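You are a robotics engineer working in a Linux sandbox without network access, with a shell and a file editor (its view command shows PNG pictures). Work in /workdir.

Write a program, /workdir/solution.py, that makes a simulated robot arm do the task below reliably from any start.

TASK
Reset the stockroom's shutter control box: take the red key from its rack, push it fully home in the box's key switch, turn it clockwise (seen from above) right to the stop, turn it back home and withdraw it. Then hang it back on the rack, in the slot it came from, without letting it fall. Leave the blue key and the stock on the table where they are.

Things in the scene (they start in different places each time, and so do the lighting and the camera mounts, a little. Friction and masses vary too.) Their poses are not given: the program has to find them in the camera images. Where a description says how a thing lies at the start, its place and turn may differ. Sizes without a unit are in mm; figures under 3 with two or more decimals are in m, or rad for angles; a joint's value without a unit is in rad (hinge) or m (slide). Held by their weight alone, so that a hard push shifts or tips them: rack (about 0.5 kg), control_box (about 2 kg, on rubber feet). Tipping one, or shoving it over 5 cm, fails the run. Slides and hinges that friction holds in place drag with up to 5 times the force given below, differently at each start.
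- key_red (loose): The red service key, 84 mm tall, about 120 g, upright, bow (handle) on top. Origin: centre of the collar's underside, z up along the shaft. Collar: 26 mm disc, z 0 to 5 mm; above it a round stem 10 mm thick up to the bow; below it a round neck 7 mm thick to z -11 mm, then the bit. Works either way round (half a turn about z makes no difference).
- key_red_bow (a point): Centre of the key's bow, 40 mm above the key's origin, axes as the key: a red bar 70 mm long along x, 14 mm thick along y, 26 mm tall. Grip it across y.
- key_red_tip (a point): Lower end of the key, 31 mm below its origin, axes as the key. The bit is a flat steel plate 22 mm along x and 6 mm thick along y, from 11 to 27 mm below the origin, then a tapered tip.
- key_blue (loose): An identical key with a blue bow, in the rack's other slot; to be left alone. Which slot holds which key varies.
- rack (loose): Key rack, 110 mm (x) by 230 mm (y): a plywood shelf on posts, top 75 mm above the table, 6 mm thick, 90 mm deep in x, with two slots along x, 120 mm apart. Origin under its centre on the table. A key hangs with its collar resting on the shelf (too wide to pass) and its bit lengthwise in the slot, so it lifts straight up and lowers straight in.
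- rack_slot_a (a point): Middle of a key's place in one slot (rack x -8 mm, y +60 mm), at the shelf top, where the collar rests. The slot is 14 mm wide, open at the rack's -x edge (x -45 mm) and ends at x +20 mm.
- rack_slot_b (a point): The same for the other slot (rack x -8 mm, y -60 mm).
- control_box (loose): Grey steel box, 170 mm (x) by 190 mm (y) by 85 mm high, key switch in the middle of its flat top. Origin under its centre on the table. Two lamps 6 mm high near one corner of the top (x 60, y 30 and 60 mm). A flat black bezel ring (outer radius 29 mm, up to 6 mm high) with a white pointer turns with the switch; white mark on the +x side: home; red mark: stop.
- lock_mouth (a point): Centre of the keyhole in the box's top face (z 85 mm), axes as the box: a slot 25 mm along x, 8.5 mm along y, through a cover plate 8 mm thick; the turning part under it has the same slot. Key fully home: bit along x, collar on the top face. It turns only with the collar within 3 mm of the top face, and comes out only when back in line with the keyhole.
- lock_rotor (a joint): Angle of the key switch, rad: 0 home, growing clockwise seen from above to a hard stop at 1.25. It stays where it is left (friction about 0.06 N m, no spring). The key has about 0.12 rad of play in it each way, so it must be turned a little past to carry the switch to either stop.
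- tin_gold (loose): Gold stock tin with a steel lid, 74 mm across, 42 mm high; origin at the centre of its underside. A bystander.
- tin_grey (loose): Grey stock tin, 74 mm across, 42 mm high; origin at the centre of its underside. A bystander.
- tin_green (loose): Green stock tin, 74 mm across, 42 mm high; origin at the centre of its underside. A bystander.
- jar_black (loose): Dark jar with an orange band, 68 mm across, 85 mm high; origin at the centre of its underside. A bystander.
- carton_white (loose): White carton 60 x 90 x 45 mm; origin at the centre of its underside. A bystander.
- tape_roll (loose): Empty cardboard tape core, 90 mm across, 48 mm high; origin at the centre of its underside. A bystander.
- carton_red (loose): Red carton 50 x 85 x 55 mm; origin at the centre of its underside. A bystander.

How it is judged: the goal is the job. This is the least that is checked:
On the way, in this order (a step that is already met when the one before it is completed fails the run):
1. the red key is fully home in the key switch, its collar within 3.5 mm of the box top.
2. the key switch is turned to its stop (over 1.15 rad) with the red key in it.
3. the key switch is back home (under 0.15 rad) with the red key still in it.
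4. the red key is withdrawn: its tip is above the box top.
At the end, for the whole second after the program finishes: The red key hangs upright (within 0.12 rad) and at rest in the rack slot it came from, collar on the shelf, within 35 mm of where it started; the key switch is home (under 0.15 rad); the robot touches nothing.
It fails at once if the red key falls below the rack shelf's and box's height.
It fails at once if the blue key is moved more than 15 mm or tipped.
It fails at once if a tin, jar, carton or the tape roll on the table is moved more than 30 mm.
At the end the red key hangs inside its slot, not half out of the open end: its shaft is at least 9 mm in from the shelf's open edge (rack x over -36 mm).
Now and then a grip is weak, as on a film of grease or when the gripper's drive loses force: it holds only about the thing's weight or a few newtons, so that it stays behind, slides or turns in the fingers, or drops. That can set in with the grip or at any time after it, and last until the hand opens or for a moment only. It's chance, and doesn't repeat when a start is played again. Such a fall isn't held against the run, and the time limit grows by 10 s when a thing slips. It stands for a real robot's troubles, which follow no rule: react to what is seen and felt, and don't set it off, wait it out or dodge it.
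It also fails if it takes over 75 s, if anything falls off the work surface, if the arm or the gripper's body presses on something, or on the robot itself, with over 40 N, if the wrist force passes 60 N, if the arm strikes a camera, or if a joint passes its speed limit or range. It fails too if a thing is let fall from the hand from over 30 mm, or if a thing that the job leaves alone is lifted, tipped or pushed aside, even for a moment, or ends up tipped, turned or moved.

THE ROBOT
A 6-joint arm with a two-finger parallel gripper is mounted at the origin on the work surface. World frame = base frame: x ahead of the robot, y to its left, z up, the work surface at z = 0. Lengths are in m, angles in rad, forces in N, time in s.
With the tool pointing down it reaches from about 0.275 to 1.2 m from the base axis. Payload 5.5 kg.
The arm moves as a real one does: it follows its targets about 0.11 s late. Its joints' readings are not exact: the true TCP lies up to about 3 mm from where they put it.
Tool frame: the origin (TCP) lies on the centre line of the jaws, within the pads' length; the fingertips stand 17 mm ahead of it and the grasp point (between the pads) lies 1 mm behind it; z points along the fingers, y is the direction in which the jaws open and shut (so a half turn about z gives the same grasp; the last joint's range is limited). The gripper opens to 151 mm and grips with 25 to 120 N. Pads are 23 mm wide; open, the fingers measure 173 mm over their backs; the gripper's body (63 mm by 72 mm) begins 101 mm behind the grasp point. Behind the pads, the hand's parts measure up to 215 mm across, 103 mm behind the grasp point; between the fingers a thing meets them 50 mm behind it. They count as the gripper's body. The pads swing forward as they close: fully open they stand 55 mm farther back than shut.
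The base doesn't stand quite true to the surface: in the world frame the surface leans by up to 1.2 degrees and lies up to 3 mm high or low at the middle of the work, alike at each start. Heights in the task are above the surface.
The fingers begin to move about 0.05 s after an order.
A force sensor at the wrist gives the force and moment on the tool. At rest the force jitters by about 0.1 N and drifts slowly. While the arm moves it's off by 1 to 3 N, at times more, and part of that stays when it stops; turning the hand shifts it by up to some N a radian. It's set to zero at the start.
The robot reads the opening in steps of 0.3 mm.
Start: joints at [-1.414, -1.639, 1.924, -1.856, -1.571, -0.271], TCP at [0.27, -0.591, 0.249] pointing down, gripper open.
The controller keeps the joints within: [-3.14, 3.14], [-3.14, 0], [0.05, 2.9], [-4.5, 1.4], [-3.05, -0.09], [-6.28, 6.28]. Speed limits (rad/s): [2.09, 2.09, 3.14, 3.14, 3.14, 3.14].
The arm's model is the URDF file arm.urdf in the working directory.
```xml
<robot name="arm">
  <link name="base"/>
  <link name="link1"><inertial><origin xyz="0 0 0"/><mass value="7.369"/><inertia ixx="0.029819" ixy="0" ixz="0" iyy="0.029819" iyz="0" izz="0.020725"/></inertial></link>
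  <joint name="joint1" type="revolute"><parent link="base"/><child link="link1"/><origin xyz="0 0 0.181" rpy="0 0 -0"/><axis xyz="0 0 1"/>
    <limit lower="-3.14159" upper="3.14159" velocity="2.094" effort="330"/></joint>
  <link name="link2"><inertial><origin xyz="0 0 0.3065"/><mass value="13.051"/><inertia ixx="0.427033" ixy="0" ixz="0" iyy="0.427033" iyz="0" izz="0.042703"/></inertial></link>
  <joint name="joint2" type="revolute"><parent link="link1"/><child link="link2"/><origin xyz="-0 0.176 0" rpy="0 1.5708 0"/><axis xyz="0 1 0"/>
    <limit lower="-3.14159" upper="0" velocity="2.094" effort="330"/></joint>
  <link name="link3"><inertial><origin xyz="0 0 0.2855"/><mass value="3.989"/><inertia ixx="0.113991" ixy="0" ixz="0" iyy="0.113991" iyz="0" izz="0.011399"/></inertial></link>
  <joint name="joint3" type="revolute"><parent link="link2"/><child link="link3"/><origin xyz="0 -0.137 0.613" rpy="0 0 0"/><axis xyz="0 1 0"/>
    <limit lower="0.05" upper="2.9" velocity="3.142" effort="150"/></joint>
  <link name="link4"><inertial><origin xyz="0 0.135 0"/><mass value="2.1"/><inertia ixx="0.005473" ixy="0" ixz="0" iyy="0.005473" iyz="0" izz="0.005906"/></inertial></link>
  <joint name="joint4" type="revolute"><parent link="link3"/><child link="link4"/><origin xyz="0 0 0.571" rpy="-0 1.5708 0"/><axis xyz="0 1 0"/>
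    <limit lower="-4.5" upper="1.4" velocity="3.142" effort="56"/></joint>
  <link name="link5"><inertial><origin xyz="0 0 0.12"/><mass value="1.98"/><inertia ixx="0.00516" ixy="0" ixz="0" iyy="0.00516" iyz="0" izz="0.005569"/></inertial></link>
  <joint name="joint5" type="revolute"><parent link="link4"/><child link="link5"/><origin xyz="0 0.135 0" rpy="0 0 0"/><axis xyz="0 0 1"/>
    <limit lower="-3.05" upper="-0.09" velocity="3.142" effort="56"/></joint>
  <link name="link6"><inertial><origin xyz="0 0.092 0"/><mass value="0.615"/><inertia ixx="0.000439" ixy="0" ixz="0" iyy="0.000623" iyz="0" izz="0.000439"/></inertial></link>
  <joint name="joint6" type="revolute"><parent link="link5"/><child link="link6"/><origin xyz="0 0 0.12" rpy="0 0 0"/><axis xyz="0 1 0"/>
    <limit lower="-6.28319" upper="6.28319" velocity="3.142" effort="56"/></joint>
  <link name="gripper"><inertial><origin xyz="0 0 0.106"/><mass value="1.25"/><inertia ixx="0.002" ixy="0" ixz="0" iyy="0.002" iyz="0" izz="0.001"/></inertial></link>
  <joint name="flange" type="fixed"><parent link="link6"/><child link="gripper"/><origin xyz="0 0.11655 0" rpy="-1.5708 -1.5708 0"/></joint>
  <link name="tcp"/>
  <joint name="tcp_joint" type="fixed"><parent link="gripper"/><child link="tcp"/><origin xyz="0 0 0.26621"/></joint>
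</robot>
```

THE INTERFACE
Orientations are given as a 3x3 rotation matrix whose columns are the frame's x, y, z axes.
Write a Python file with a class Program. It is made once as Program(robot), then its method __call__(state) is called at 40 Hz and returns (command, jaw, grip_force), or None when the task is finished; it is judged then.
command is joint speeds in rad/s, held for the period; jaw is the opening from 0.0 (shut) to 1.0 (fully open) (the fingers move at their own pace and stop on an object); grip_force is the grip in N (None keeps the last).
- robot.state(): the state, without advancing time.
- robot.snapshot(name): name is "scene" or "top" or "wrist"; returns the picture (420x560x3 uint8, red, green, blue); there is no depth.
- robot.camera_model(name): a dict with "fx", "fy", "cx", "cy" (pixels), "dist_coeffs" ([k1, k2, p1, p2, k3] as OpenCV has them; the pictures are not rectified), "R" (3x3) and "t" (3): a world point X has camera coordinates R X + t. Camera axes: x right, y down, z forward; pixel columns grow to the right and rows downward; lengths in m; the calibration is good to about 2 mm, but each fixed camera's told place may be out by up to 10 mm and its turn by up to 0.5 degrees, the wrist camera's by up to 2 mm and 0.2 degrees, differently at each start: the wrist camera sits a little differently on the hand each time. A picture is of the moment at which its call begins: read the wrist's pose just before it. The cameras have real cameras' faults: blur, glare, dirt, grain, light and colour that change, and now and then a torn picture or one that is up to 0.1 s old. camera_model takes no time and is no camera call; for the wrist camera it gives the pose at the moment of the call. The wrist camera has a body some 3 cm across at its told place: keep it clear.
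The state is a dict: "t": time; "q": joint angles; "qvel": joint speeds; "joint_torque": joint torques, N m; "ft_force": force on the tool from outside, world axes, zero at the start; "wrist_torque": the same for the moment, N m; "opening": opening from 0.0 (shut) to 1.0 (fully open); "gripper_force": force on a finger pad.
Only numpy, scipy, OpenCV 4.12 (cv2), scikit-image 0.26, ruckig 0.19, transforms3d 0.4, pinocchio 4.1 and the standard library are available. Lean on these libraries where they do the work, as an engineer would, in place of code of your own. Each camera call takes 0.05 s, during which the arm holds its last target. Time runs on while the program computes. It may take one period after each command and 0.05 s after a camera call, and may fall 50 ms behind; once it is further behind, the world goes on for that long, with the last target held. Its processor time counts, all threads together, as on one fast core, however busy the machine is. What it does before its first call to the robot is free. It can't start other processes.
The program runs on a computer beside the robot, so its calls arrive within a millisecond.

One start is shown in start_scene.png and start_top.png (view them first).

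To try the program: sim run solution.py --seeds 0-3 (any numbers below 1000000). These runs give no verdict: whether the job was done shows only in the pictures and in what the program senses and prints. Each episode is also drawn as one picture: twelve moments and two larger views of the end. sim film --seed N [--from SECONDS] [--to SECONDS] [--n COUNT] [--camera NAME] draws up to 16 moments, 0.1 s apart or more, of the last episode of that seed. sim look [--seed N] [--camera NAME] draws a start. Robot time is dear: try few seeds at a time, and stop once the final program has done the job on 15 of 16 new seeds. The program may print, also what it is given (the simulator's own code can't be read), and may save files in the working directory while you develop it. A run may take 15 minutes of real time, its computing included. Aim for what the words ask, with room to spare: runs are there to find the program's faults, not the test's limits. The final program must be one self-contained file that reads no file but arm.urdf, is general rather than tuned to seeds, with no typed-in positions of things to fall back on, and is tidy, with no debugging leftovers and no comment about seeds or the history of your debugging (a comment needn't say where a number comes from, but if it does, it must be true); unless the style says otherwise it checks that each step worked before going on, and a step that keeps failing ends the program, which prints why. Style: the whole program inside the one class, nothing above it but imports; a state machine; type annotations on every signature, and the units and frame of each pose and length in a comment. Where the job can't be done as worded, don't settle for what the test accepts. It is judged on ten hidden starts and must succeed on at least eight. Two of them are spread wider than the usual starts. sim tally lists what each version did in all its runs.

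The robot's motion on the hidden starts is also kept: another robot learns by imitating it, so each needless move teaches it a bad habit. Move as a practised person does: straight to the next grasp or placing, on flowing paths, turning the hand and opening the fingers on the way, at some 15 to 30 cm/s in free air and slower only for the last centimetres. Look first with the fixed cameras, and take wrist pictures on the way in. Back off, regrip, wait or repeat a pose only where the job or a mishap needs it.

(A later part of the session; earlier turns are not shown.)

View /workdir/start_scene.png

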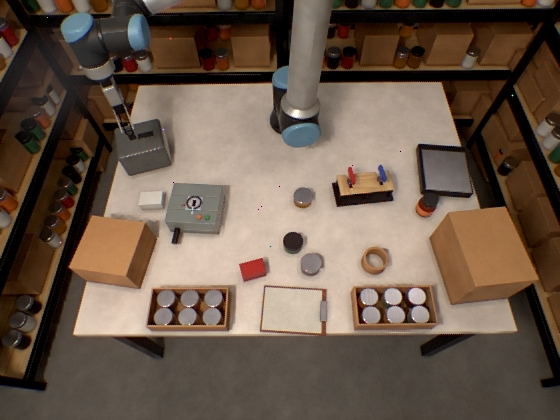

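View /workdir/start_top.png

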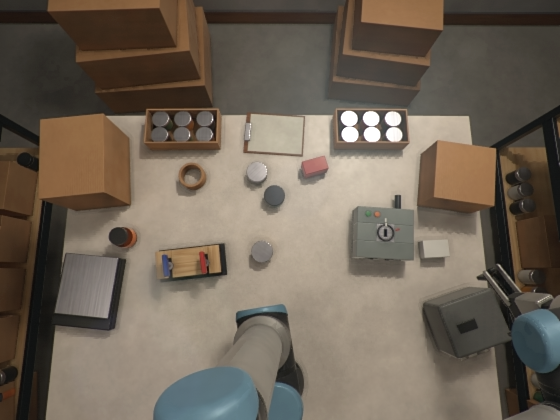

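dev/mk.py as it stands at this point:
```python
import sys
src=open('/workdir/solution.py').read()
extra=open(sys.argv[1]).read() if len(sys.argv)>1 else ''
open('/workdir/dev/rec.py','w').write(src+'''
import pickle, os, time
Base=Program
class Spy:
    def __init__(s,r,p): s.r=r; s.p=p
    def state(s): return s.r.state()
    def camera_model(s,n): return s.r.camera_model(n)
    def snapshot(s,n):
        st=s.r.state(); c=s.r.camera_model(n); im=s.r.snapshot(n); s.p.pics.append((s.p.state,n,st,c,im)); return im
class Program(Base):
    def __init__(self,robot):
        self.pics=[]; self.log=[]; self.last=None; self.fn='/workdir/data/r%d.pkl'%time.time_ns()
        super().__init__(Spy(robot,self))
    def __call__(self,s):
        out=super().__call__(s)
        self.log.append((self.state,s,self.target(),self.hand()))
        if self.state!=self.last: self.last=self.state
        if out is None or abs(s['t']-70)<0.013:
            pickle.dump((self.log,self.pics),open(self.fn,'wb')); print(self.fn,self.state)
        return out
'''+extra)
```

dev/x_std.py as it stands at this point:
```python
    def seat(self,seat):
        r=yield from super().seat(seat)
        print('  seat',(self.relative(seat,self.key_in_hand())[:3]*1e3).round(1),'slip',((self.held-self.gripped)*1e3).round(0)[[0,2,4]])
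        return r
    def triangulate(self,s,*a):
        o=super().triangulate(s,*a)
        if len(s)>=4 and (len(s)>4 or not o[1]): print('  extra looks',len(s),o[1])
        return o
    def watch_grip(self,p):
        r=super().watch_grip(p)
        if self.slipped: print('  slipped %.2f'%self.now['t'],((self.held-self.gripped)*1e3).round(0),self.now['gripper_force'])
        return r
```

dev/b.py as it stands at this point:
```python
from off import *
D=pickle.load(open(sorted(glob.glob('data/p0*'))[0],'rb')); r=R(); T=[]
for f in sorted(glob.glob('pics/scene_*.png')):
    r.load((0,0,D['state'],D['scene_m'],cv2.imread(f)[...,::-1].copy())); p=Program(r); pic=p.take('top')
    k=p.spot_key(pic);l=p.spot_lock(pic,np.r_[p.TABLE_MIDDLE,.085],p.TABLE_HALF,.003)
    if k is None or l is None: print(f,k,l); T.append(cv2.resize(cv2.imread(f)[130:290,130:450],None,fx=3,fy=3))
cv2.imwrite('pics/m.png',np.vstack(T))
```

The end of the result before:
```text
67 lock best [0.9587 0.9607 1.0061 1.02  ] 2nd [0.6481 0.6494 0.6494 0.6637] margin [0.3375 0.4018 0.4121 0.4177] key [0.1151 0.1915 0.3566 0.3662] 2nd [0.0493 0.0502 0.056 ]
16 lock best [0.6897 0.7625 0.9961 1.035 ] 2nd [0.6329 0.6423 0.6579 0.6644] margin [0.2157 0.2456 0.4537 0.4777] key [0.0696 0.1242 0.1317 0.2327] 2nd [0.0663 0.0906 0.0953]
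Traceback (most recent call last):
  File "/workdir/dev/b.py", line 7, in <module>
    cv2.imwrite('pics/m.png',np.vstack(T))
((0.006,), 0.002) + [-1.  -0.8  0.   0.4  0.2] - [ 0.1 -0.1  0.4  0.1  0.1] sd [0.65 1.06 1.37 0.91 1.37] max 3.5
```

```bash
cd /workdir; cat dev/x_std.py > dev/x_slide.py; cat >> dev/x_slide.py <<'E'
    def __call__(self,s,base=__call__):
        out=base(self,s)
        self.n=getattr(self,'n',{}); self.n[self.state]=self.n.get(self.state,0)+1
        if out and self.state in('carry','bring_back') and 25<self.n[self.state]<29: out=(out[0],0.0145/.151,out[2])
        return out
E
cat dev/x_std.py dev/x_stay.py > dev/x_s2.py
python dev/mk.py dev/x_slide.py; sim run dev/rec.py --seeds 12 | grep -v -e drawn -e printed;  python dev/mk.py dev/x_s2.py; sim run dev/rec.py --seeds 13 | grep -v -e drawn -e printed
```

```text
seed 12: stopped at 7.86 s: the program stopped with an error, or used up its computing time (7.86 s, 0.06 s of it while the program computed)
  peaks (forces smoothed over 0.04 s; joint_speed as a share of its limit): {'wrist_N': 12.91, 'joint_speed': 0.29}
    Traceback (most recent call last):
      File "/workdir/dev/rec.py", line 907, in __call__
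        out=base(self,s)
      File "/workdir/dev/rec.py", line 888, in __call__
        out=super().__call__(s)
      File "/workdir/dev/rec.py", line 92, in __call__
        command = next(self.machine, None)
      File "/workdir/dev/rec.py", line 103, in run
        self.state = yield from getattr(self, self.state)()
                     ^^^^^^^^^^^^^^^^^^^^^^^^^^^^^^^^^^^^^^
      File "/workdir/dev/rec.py", line 183, in insert
        seated = yield from self.seat(self.lock)
                 ^^^^^^^^^^^^^^^^^^^^^^^^^^^^^^^
      File "/workdir/dev/rec.py", line 895, in seat
        r=yield from super().seat(seat)
          ^^^^^^^^^^^^^^^^^^^^^^^^^^^^^
      File "/workdir/dev/rec.py", line 325, in seat
        if not self.watch_grip(self.take("wrist"), pressed=True):
               ~~~~~~~~~~~~~~~^^^^^^^^^^^^^^^^^^^^^^^^^^^^^^^^^^
    TypeError: Program.watch_grip() got an unexpected keyword argument 'pressed'
      slipped 4.86 [  0.   0. -12.   0.  -2.  -0.] 62.70219247788191
      slipped 5.21 [  0.   0. -12.   0.  -2.  -0.] 62.70761548541486
      slipped 5.48 [  0.   0. -12.   0.  -2.  -0.] 62.714244313538074
      slipped 5.78 [  0.   0. -12.   0.  -2.  -0.] 62.717728558927774
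1 run
seed 13: stopped at 10.97 s: the program stopped with an error, or used up its computing time (10.97 s)
  peaks (forces smoothed over 0.04 s; joint_speed as a share of its limit): {'wrist_N': 10.07, 'joint_speed': 0.28}
    Traceback (most recent call last):
      File "/workdir/dev/rec.py", line 907, in __call__
        out=base(self,s)
      File "/workdir/dev/rec.py", line 888, in __call__
        out=super().__call__(s)
      File "/workdir/dev/rec.py", line 92, in __call__
        command = next(self.machine, None)
      File "/workdir/dev/rec.py", line 103, in run
        self.state = yield from getattr(self, self.state)()
                     ^^^^^^^^^^^^^^^^^^^^^^^^^^^^^^^^^^^^^^
      File "/workdir/dev/rec.py", line 183, in insert
        seated = yield from self.seat(self.lock)
                 ^^^^^^^^^^^^^^^^^^^^^^^^^^^^^^^
      File "/workdir/dev/rec.py", line 895, in seat
        r=yield from super().seat(seat)
          ^^^^^^^^^^^^^^^^^^^^^^^^^^^^^
      File "/workdir/dev/rec.py", line 325, in seat
        if not self.watch_grip(self.take("wrist"), pressed=True):
               ~~~~~~~~~~~~~~~^^^^^^^^^^^^^^^^^^^^^^^^^^^^^^^^^^
    TypeError: Program.watch_grip() got an unexpected keyword argument 'pressed'
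      slipped 3.30 [ -1.   0. -31.   0.   8.   0.] 0.0304398313164711
    5.6 s, lift: the grip is giving way
1 run
```

```bash
cd /workdir; sed -i 's/def watch_grip(self,p):/def watch_grip(self,p,pressed=False):/; s/super().watch_grip(p)/super().watch_grip(p,pressed)/' dev/x_*.py
python dev/mk.py dev/x_slide.py; sim run dev/rec.py --seeds 12 | grep -v -e drawn -e printed;  python dev/mk.py dev/x_s2.py; sim run dev/rec.py --seeds 13 | grep -v -e drawn -e printed
```

```text
seed 12: ran (19.1 s)
  peaks (forces smoothed over 0.04 s; joint_speed as a share of its limit): {'wrist_N': 13.47, 'joint_speed': 0.41}
      slipped 4.80 [  0.   0. -12.   0.  -2.  -0.] 62.70628295838833
      slipped 5.15 [  0.   0. -12.   0.  -2.  -0.] 62.71301851607859
      slipped 5.42 [  0.   0. -12.   0.  -2.  -0.] 62.71937420591712
      slipped 5.75 [  0.   0. -12.   0.  -2.  -0.] 62.72238660603762
      slipped 7.78 [  0.   0. -11.   0.  -2.  -0.] 64.24541472340934
      seat [ 0.3 -0.   0. ] slip [  0. -11.  -2.]
    7.8 s, insert: the grip has given way
      slipped 14.75 [  0.   0. -13.   0.  -2.  -0.] 62.56677659776415
      slipped 16.82 [  0.   0. -14.   0.  -1.  -0.] 64.38476630661171
      seat [ 0.7 -0.   1.1] slip [  0. -14.  -1.]
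    /workdir/data/r1799217573887164390.pkl done
1 run
seed 13: ran (26.35 s)
  peaks (forces smoothed over 0.04 s; joint_speed as a share of its limit): {'wrist_N': 12.12, 'joint_speed': 0.41}
      slipped 3.30 [ -1.   0. -31.   0.   8.   0.] 0.0304398313164711
    5.6 s, lift: the grip is giving way
      seat [ 0.1  0.1 -0.1] slip [0. 0. 0.]
    11.7 s, turn_to_stop: the switch didn't reach its stop
      slipped 17.18 [ -0.   0. -29.   0.   1.   0.] 0.0
    18.6 s, withdraw: the grip is giving way
      seat [ 0.3 -0.1  0.4] slip [0. 0. 0.]
    /workdir/data/r1799217599647868138.pkl done
1 run
```

```bash
cd /workdir; awk 'length>120{print FILENAME": "FNR}' solution.py; grep -n "print(" solution.py; sim run solution.py --seeds 2000-2015 | tee dev/final.txt | grep -v drawn; grep drawn dev/final.txt | head -20
```

```text
solution.py: 751
106:        print(f"{self.now['t']:.1f} s, {self.state}: {trouble}")
seed 2000: ran (18.77 s, 0.09 s of it while the program computed)
  peaks (forces smoothed over 0.04 s; joint_speed as a share of its limit): {'wrist_N': 13.96, 'joint_speed': 0.41}
seed 2001: ran (18.58 s, 0.08 s of it while the program computed)
  peaks (forces smoothed over 0.04 s; joint_speed as a share of its limit): {'wrist_N': 13.82, 'joint_speed': 0.41}
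seed 2002: ran (20.27 s, 0.12 s of it while the program computed)
  peaks (forces smoothed over 0.04 s; joint_speed as a share of its limit): {'wrist_N': 10.12, 'joint_speed': 0.41}
seed 2003: ran (19.5 s, 0.12 s of it while the program computed)
  peaks (forces smoothed over 0.04 s; joint_speed as a share of its limit): {'wrist_N': 12.43, 'joint_speed': 0.41}
seed 2004: ran (19.77 s)
  peaks (forces smoothed over 0.04 s; joint_speed as a share of its limit): {'wrist_N': 11.51, 'joint_speed': 0.41}
  printed:
    8.5 s, insert: the grip has given way
seed 2005: ran (21.74 s, 0.09 s of it while the program computed)
  peaks (forces smoothed over 0.04 s; joint_speed as a share of its limit): {'wrist_N': 9.96, 'joint_speed': 0.41}
seed 2006: ran (20.95 s, 0.17 s of it while the program computed)
  peaks (forces smoothed over 0.04 s; joint_speed as a share of its limit): {'wrist_N': 11.83, 'joint_speed': 0.41}
seed 2007: ran (18.82 s)
  peaks (forces smoothed over 0.04 s; joint_speed as a share of its limit): {'wrist_N': 10.66, 'joint_speed': 0.41}
seed 2008: ran (19.13 s, 0.06 s of it while the program computed)
  peaks (forces smoothed over 0.04 s; joint_speed as a share of its limit): {'wrist_N': 13.96, 'joint_speed': 0.41}
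seed 2009: ran (20.97 s)
  peaks (forces smoothed over 0.04 s; joint_speed as a share of its limit): {'wrist_N': 11.43, 'joint_speed': 0.41}
seed 2010: ran (21.8 s, 0.1 s of it while the program computed)
  peaks (forces smoothed over 0.04 s; joint_speed as a share of its limit): {'wrist_N': 11.38, 'joint_speed': 0.41}
seed 2011: ran (18.57 s, 0.09 s of it while the program computed)
  peaks (forces smoothed over 0.04 s; joint_speed as a share of its limit): {'wrist_N': 12.63, 'joint_speed': 0.41}
seed 2012: ran (19.3 s, 0.05 s of it while the program computed)
  peaks (forces smoothed over 0.04 s; joint_speed as a share of its limit): {'wrist_N': 12.28, 'joint_speed': 0.41}
seed 2013: ran (19.02 s, 0.07 s of it while the program computed)
  peaks (forces smoothed over 0.04 s; joint_speed as a share of its limit): {'wrist_N': 12.51, 'joint_speed': 0.41}
seed 2014: ran (21.9 s)
  peaks (forces smoothed over 0.04 s; joint_speed as a share of its limit): {'wrist_N': 12.09, 'joint_speed': 0.41}
seed 2015: ran (18.22 s, 0.07 s of it while the program computed)
  peaks (forces smoothed over 0.04 s; joint_speed as a share of its limit): {'wrist_N': 14.04, 'joint_speed': 0.41}
16 run
seed 2000 drawn, picture: /workdir/pics/film_51_2000.png
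seed 2001 drawn, picture: /workdir/pics/film_51_2001.png
seed 2002 drawn, picture: /workdir/pics/film_51_2002.png
seed 2003 drawn, picture: /workdir/pics/film_51_2003.png
seed 2004 drawn, picture: /workdir/pics/film_51_2004.png
seed 2005 drawn, picture: /workdir/pics/film_51_2005.png
seed 2006 drawn, picture: /workdir/pics/film_51_2006.png
seed 2007 drawn, picture: /workdir/pics/film_51_2007.png
seed 2008 drawn, picture: /workdir/pics/film_51_2008.png
seed 2009 drawn, picture: /workdir/pics/film_51_2009.png
seed 2010 drawn, picture: /workdir/pics/film_51_2010.png
seed 2011 drawn, picture: /workdir/pics/film_51_2011.png
seed 2012 drawn, picture: /workdir/pics/film_51_2012.png
seed 2013 drawn, picture: /workdir/pics/film_51_2013.png
seed 2014 drawn, picture: /workdir/pics/film_51_2014.png
seed 2015 drawn, picture: /workdir/pics/film_51_2015.png
```

```bash
cd /workdir; python - <<'E'
import cv2,numpy as np
W=[];D=[]
for s in range(2000,2016):
    im=cv2.imread('pics/film_51_%d.png'%s)
    w=cv2.resize(im[780:1000,130:600],(235*1,110*1)); w=im[790:990,170:570].copy(); cv2.putText(w,str(s),(5,20),0,.6,(255,0,0),2)
    a=im[60:190,50:260].astype(int); b=im[510:640,950:1160].astype(int)
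    W.append(w); D.append(np.hstack([cv2.resize(im[790:990,680:1120],(440,200)),]))
cv2.imwrite('pics/m.png',np.vstack([np.hstack(W[i:i+4]) for i in range(0,16,4)]))
T=[]
for s in range(2000,2016):
    im=cv2.imread('pics/film_51_%d.png'%s); a=im[75:175,65:245]; b=im[525:625,965:1145]
    T.append(cv2.resize(np.hstack([b,np.clip(cv2.absdiff(a,b).astype(int)*3,0,255).astype(np.uint8)]),None,fx=1.33,fy=1.33*1.3))
cv2.imwrite('pics/z.png',np.vstack([np.hstack(T[i:i+4]) for i in range(0,16,4)]))
E
sim film --seed 2004 --from 6.2 --to 13.7 --n 16 --camera wrist
```

View /workdir/pics/m.png

View /workdir/pics/z.png

```text
picture: /workdir/pics/part_1_2004.png
```

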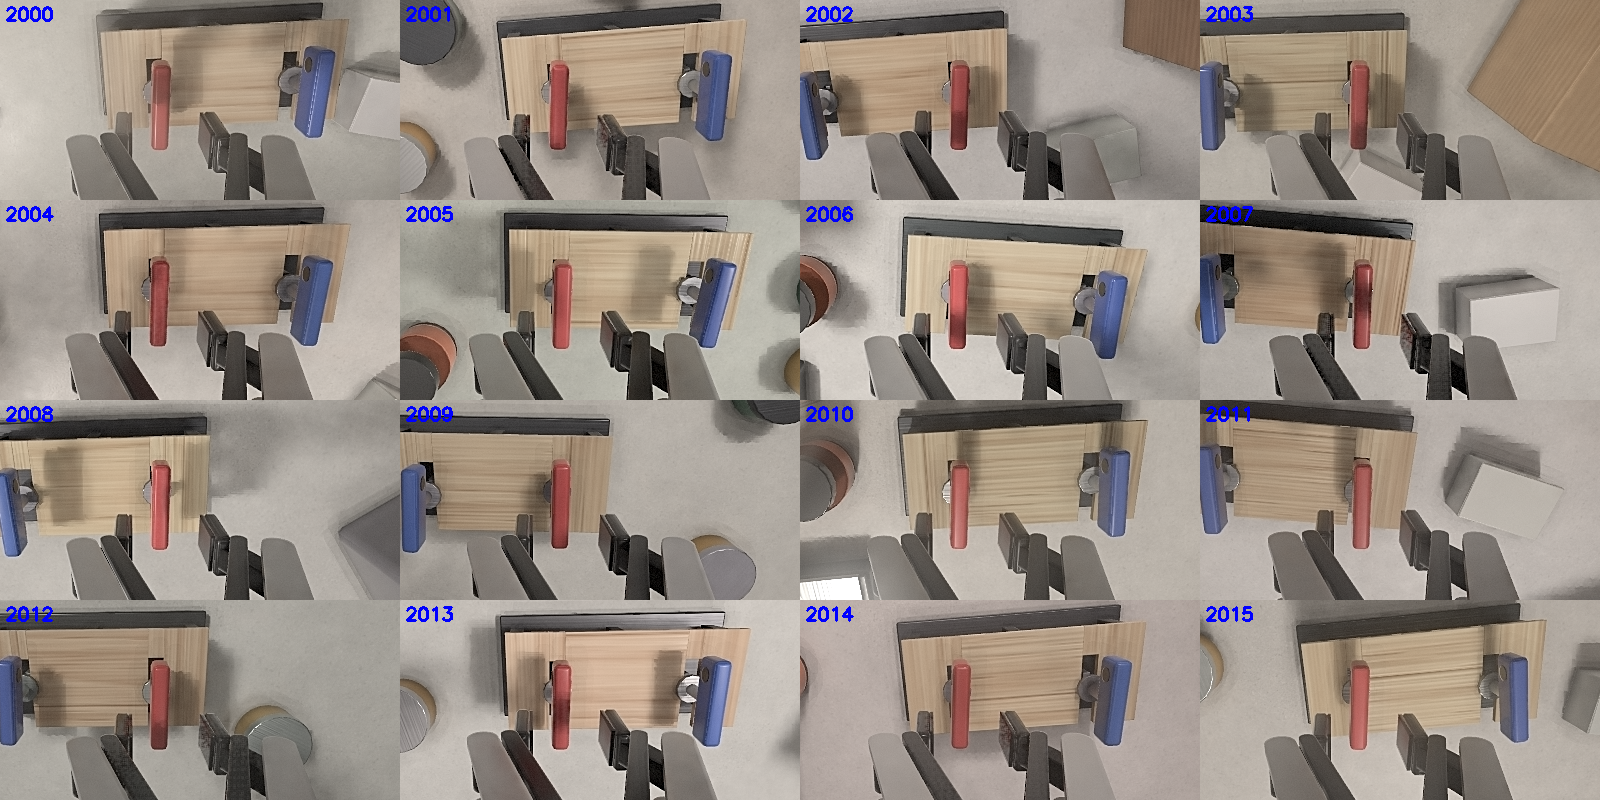

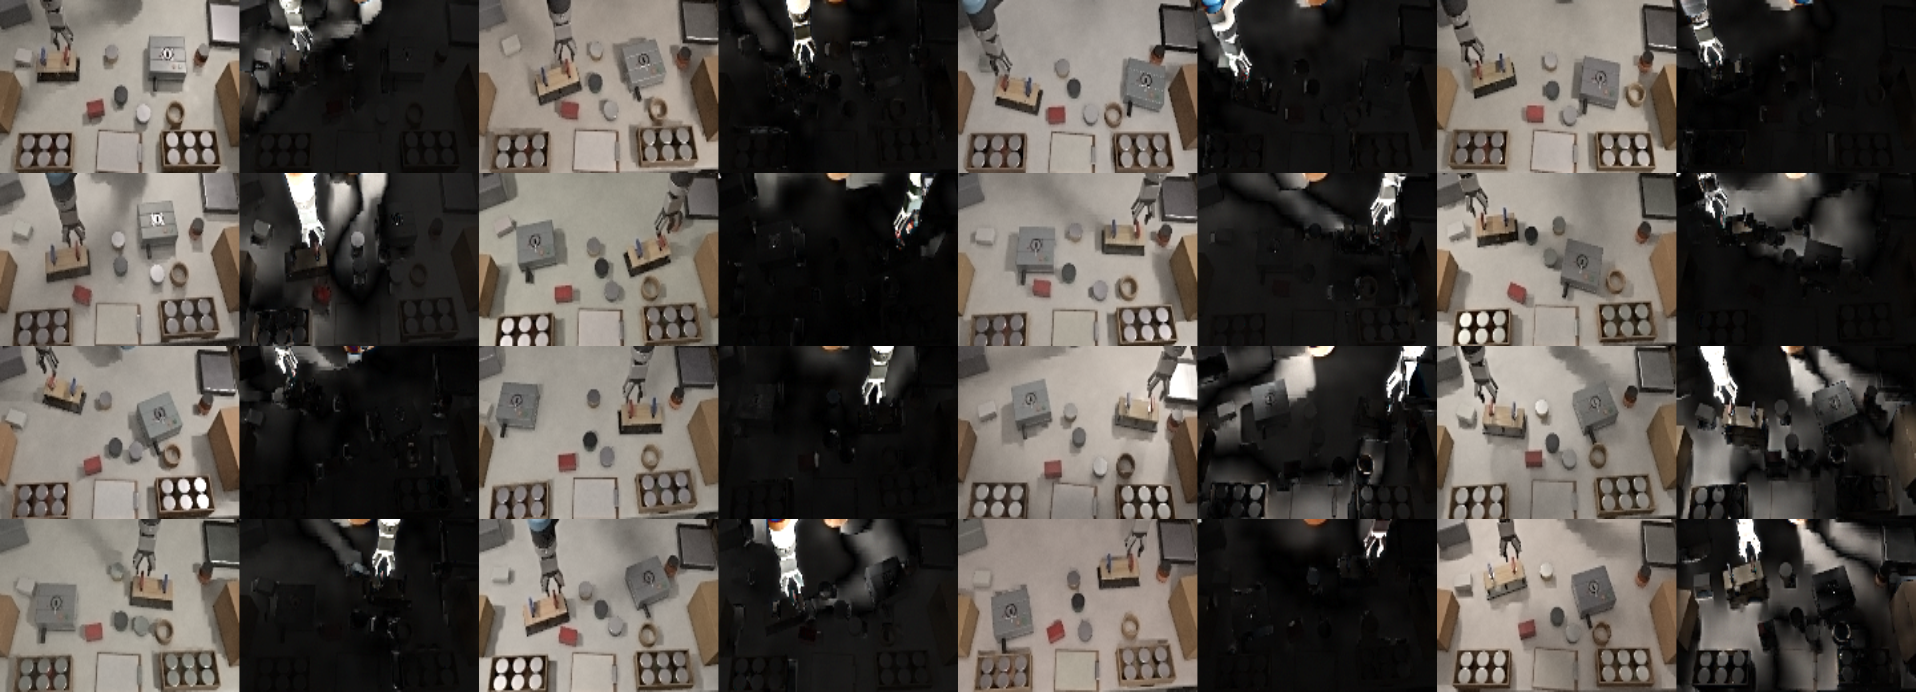

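View /workdir/pics/part_1_2004.png

```bash
cd /workdir; sed -n 255,405p solution.py; sed -n 751p solution.py; sim tally | tail -8
```

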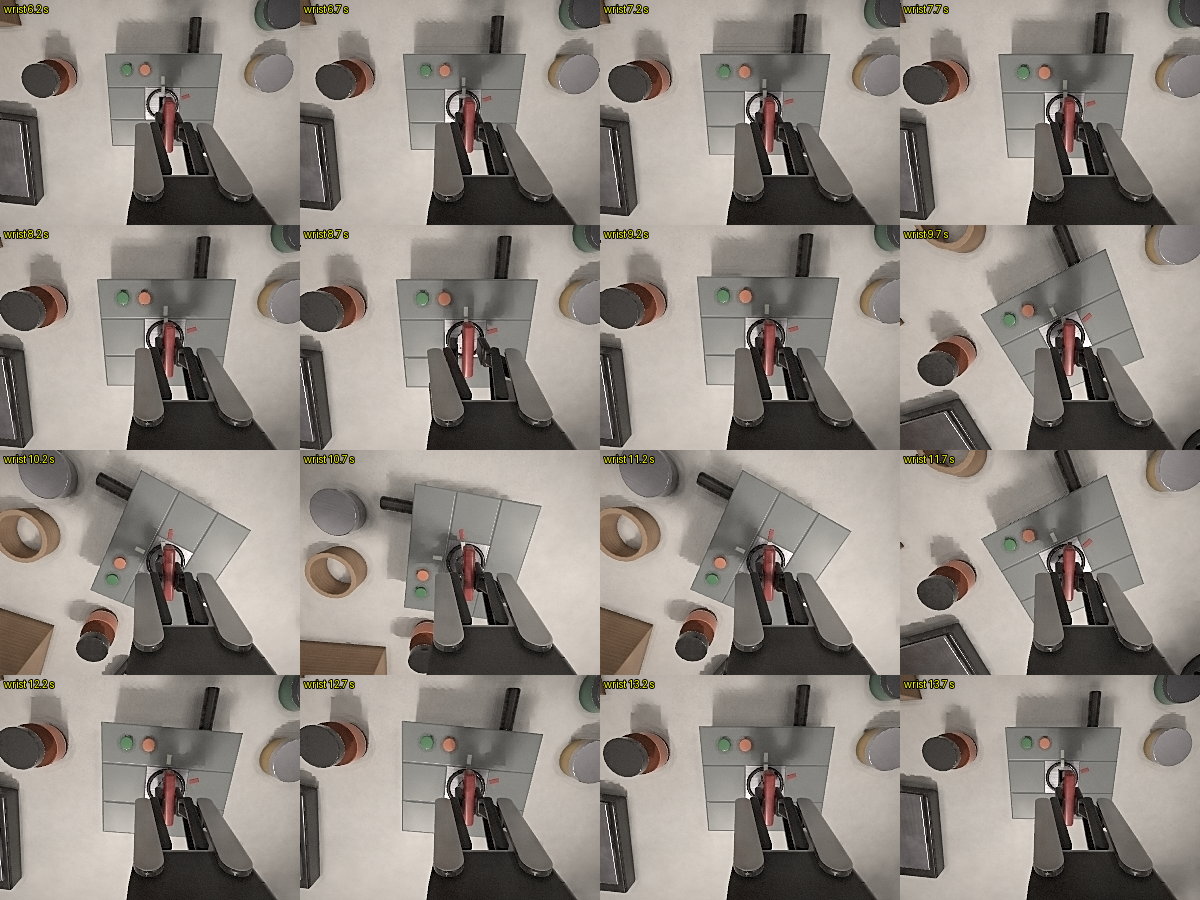

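```text
        seat = self.lock if self.in_lock else self.home
        yield from self.let_go()
        if (yield from self.look_for_key(np.r_[seat[:3], self.hand()[3], 0, 0])):
            return "grip"
        return self.report("the key isn't where it was put down", "find_key")

    def find_key(self) -> Steps:
        """Looks from above whether a key lost close to one of its two seats has fallen into it."""
        hand = self.hand()
        self.in_lock = np.linalg.norm((self.lock - hand)[:2]) < np.linalg.norm((self.home - hand)[:2])
        seat = self.lock if self.in_lock else self.home
        seat = np.r_[seat[:3], hand[3] + self.wrap(seat[3] - hand[3]), 0, 0]
        goal = np.r_[seat[:2], max(hand[2], seat[2] + self.BOW_Z + 0.06), seat[3:]]
        yield from self.let_go()
        if np.linalg.norm((seat - hand)[:2]) < 0.08:
            while not self.near(goal, 0.002):
                yield self.fly(goal)
            if (yield from self.look_for_key(seat)):
                return "grip"
        return self.report("the key has fallen where it can't be taken by its bow", "failed")

    # ---------------------------------------------------------------- moves shared by states

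    def approach(self, place: Callable[[], ndarray], look: Callable[[], bool],
                 marks: tuple[float, ...], headroom: float) -> Steps:
        """Flies the hand in one arc over everything and down to the pose place().

        look() takes a picture, which may shift place(), at each of the marks (m, level distance
        still to go), and says whether place() is now sure. Until it is sure and the hand is over
        it, the hand keeps headroom (m) above it. Returns whether the hand got there.
        """
        loaded = self.holding()
        sure, spare_looks = False, 6
        for step in itertools.count():
            if loaded and not self.holding():
                return False
            goal = place()
            away = np.linalg.norm((goal - self.hand())[:2])  # m
            if marks and away < marks[0]:
                marks = tuple(mark for mark in marks if mark < away)
                sure = look()
            elif not marks and not sure and step % 4 == 0:
                if not spare_looks:
                    return False
                sure, spare_looks = look(), spare_looks - 1
            goal = place()
            if away > 0.085:
                goal[2] = self.CRUISE_Z - (self.held[2] if loaded else -self.BOW_Z)
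            elif marks or not sure or away > 0.012:
                goal[2] += headroom
            elif away < 0.001 and self.target()[2] < goal[2] + 0.004:
                return True
            yield self.fly(goal, 0.15)

    def seat(self, seat: ndarray) -> Steps:
        """Lowers the key until its collar rests at the pose seat; returns whether it does.

        The tapered tip takes up a few mm. If it lands beside the opening, it tries further out.
        """
        self.bias = np.median(self.wrenches, axis=0)
        for x, y in ((0, 0), (-0.005, 0), (0.005, 0), (0, 0.004), (0, -0.004)):  # m, seat frame
            if x or y:
                self.report("the key's tip met an edge", self.state)
                offset = np.array([x, y, 0.003 - self.TIP_Z, 0, 0, 0])
                goal = self.hand_for(self.compose(seat, offset))
                while self.hand()[2] < goal[2] - 0.002:
                    yield self.slide(0.03, 0.0)
                while not self.near(goal, 0.0007):
                    yield self.fly(goal)
            felt = yield from self.press_down(seat[2])
            if not self.watch_grip(self.take("wrist"), pressed=True):
                return False
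            self.slipped |= not felt  # only a key that gives way in the fingers lands unfelt
            if self.key_in_hand()[2] - seat[2] < 0.012:
                return True
        while self.key_in_hand()[2] < seat[2] + 0.010 - self.TIP_Z:
            yield self.slide(0.05, 0.0)
        return False

    def press_down(self, level: float) -> Steps:
        """Lowers the key toward a collar height of level (m, world); returns whether it came to bear."""
        touching = False
        heights = deque(maxlen=20)  # m, the collar over level during the present touch
        while self.holding():
            height, lead = self.key_in_hand()[2] - level, self.hand()[2] - self.target()[2]  # m
            touching = self.load()[2] > (3.0 if touching else 5.0)
            if touching:
                heights.append(height)
                # The arm is stiff: a target 0.4 mm below the hand presses with under 10 N.
                speed = max((lead - 0.0004) / self.DT, -0.005)
            else:
                heights.clear()
                # Slow where the tip enters and where the collar lands.
                speed = -np.interp(height - lead, (0.003, 0.009, 0.021, 0.026, 0.034, 0.044),
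                                   (0.014, 0.035, 0.035, 0.022, 0.022, 0.060))
            stalled = len(heights) >= (3 if height < 0.012 else 20) and heights[0] - height < 0.0004
            if stalled or height < -0.010:
                return stalled
            yield self.slide(speed, 0.0)
        return False

    def turn(self, end: float, sense: int) -> Steps:
        """Turns the key until it meets the stop expected at end; returns whether it was felt.

        end is in rad from the keyhole's line, anticlockwise from above; sense is the turn's sign.
        """
        speed = 0.0  # rad/s
        drag = []    # N m, the switch's friction well short of the stop
        while self.holding():
            to_go = sense * (end - self.key_angle(self.hand()))  # rad
            force, torque = self.load()[2], -sense * self.load()[5]
            if 0.15 < to_go < 0.6:
                drag.append(torque)
            if speed > 0.25 and to_go < 0.02 and torque > np.percentile(drag or [self.MAX_DRAG], 75) + 0.12:
                return True
            if to_go < -0.18 or torque > 2 * self.MAX_DRAG:
                break
            speed = min(speed + 5.0 * self.DT, np.clip(3.5 * to_go, 0.3, 1.3))
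            yield self.slide(0.00025 * (force - np.clip(force, -5.0, 5.0)), sense * speed)
        return False

    def put_back(self, start: ndarray) -> Steps:
        """Lowers the hand to the pose start, which it rose from, or until the key bears on its seat."""
        while self.holding() and not self.near(start, 0.003) and self.load()[2] < 8.0:
            yield self.fly(start, 0.03)

    def let_go(self) -> Steps:
        """Stops the hand and opens the fingers."""
        self.gap, goal = self.OPEN, self.target()
        for _ in range(30):
            yield self.fly(goal)
            if self.now["opening"] * self.STROKE > self.OPEN - 0.012:
                return

    def look_for_key(self, guess: ndarray) -> Steps:
        """Measures the pose of the key left standing near the pose guess; returns whether it is there."""
        for _ in range(3):
            key = self.sight_key(self.take("wrist"), guess, 0.02)
            if key is not None:
                self.key = key
                return True
            yield self.fly(self.target())
        return False

    # ---------------------------------------------------------------- poses and motion

    @staticmethod
    def frame(pose: ndarray) -> ndarray:
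        matrix = np.eye(4)
        matrix[:3, 3], matrix[:3, :3] = pose[:3], pin.rpy.rpyToMatrix(pose[5], pose[4], pose[3])
        return matrix
        view, points = self.plan_view(picture, np.r_[self.TABLE_MIDDLE, self.SHELF_Z + self.BOW_Z], self.TABLE_HALF, 0.004)
version 7, dev/rec.py: 1 runs, on seeds 11; peak wrist force 10 N, highest fall 0 mm, largest shift of a thing to be left alone 2 mm
version 8, dev/rec.py: 12 runs, on seeds 100-111; peak wrist force 20 N, highest fall 1 mm, largest shift of a thing to be left alone 540 mm
version 9, dev/rec.py: 2 runs, on seeds 104,107; peak wrist force 41 N, highest fall 0 mm, largest shift of a thing to be left alone 3 mm
version 10, dev/rec.py: 1 runs, on seeds 12; peak wrist force 13 N, highest fall 0 mm, largest shift of a thing to be left alone 343 mm
version 11, dev/rec.py: 1 runs, on seeds 13; peak wrist force 10 N, highest fall 0 mm, largest shift of a thing to be left alone 505 mm
version 12, dev/rec.py: 1 runs, on seeds 12; peak wrist force 14 N, highest fall 4 mm, largest shift of a thing to be left alone 2 mm
version 13, dev/rec.py: 1 runs, on seeds 13; peak wrist force 12 N, highest fall 0 mm, largest shift of a thing to be left alone 1 mm
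version 14, solution.py as it stands: 16 runs, on seeds 2000-2015; peak wrist force 14 N, highest fall 0 mm, largest shift of a thing to be left alone 2 mm
```

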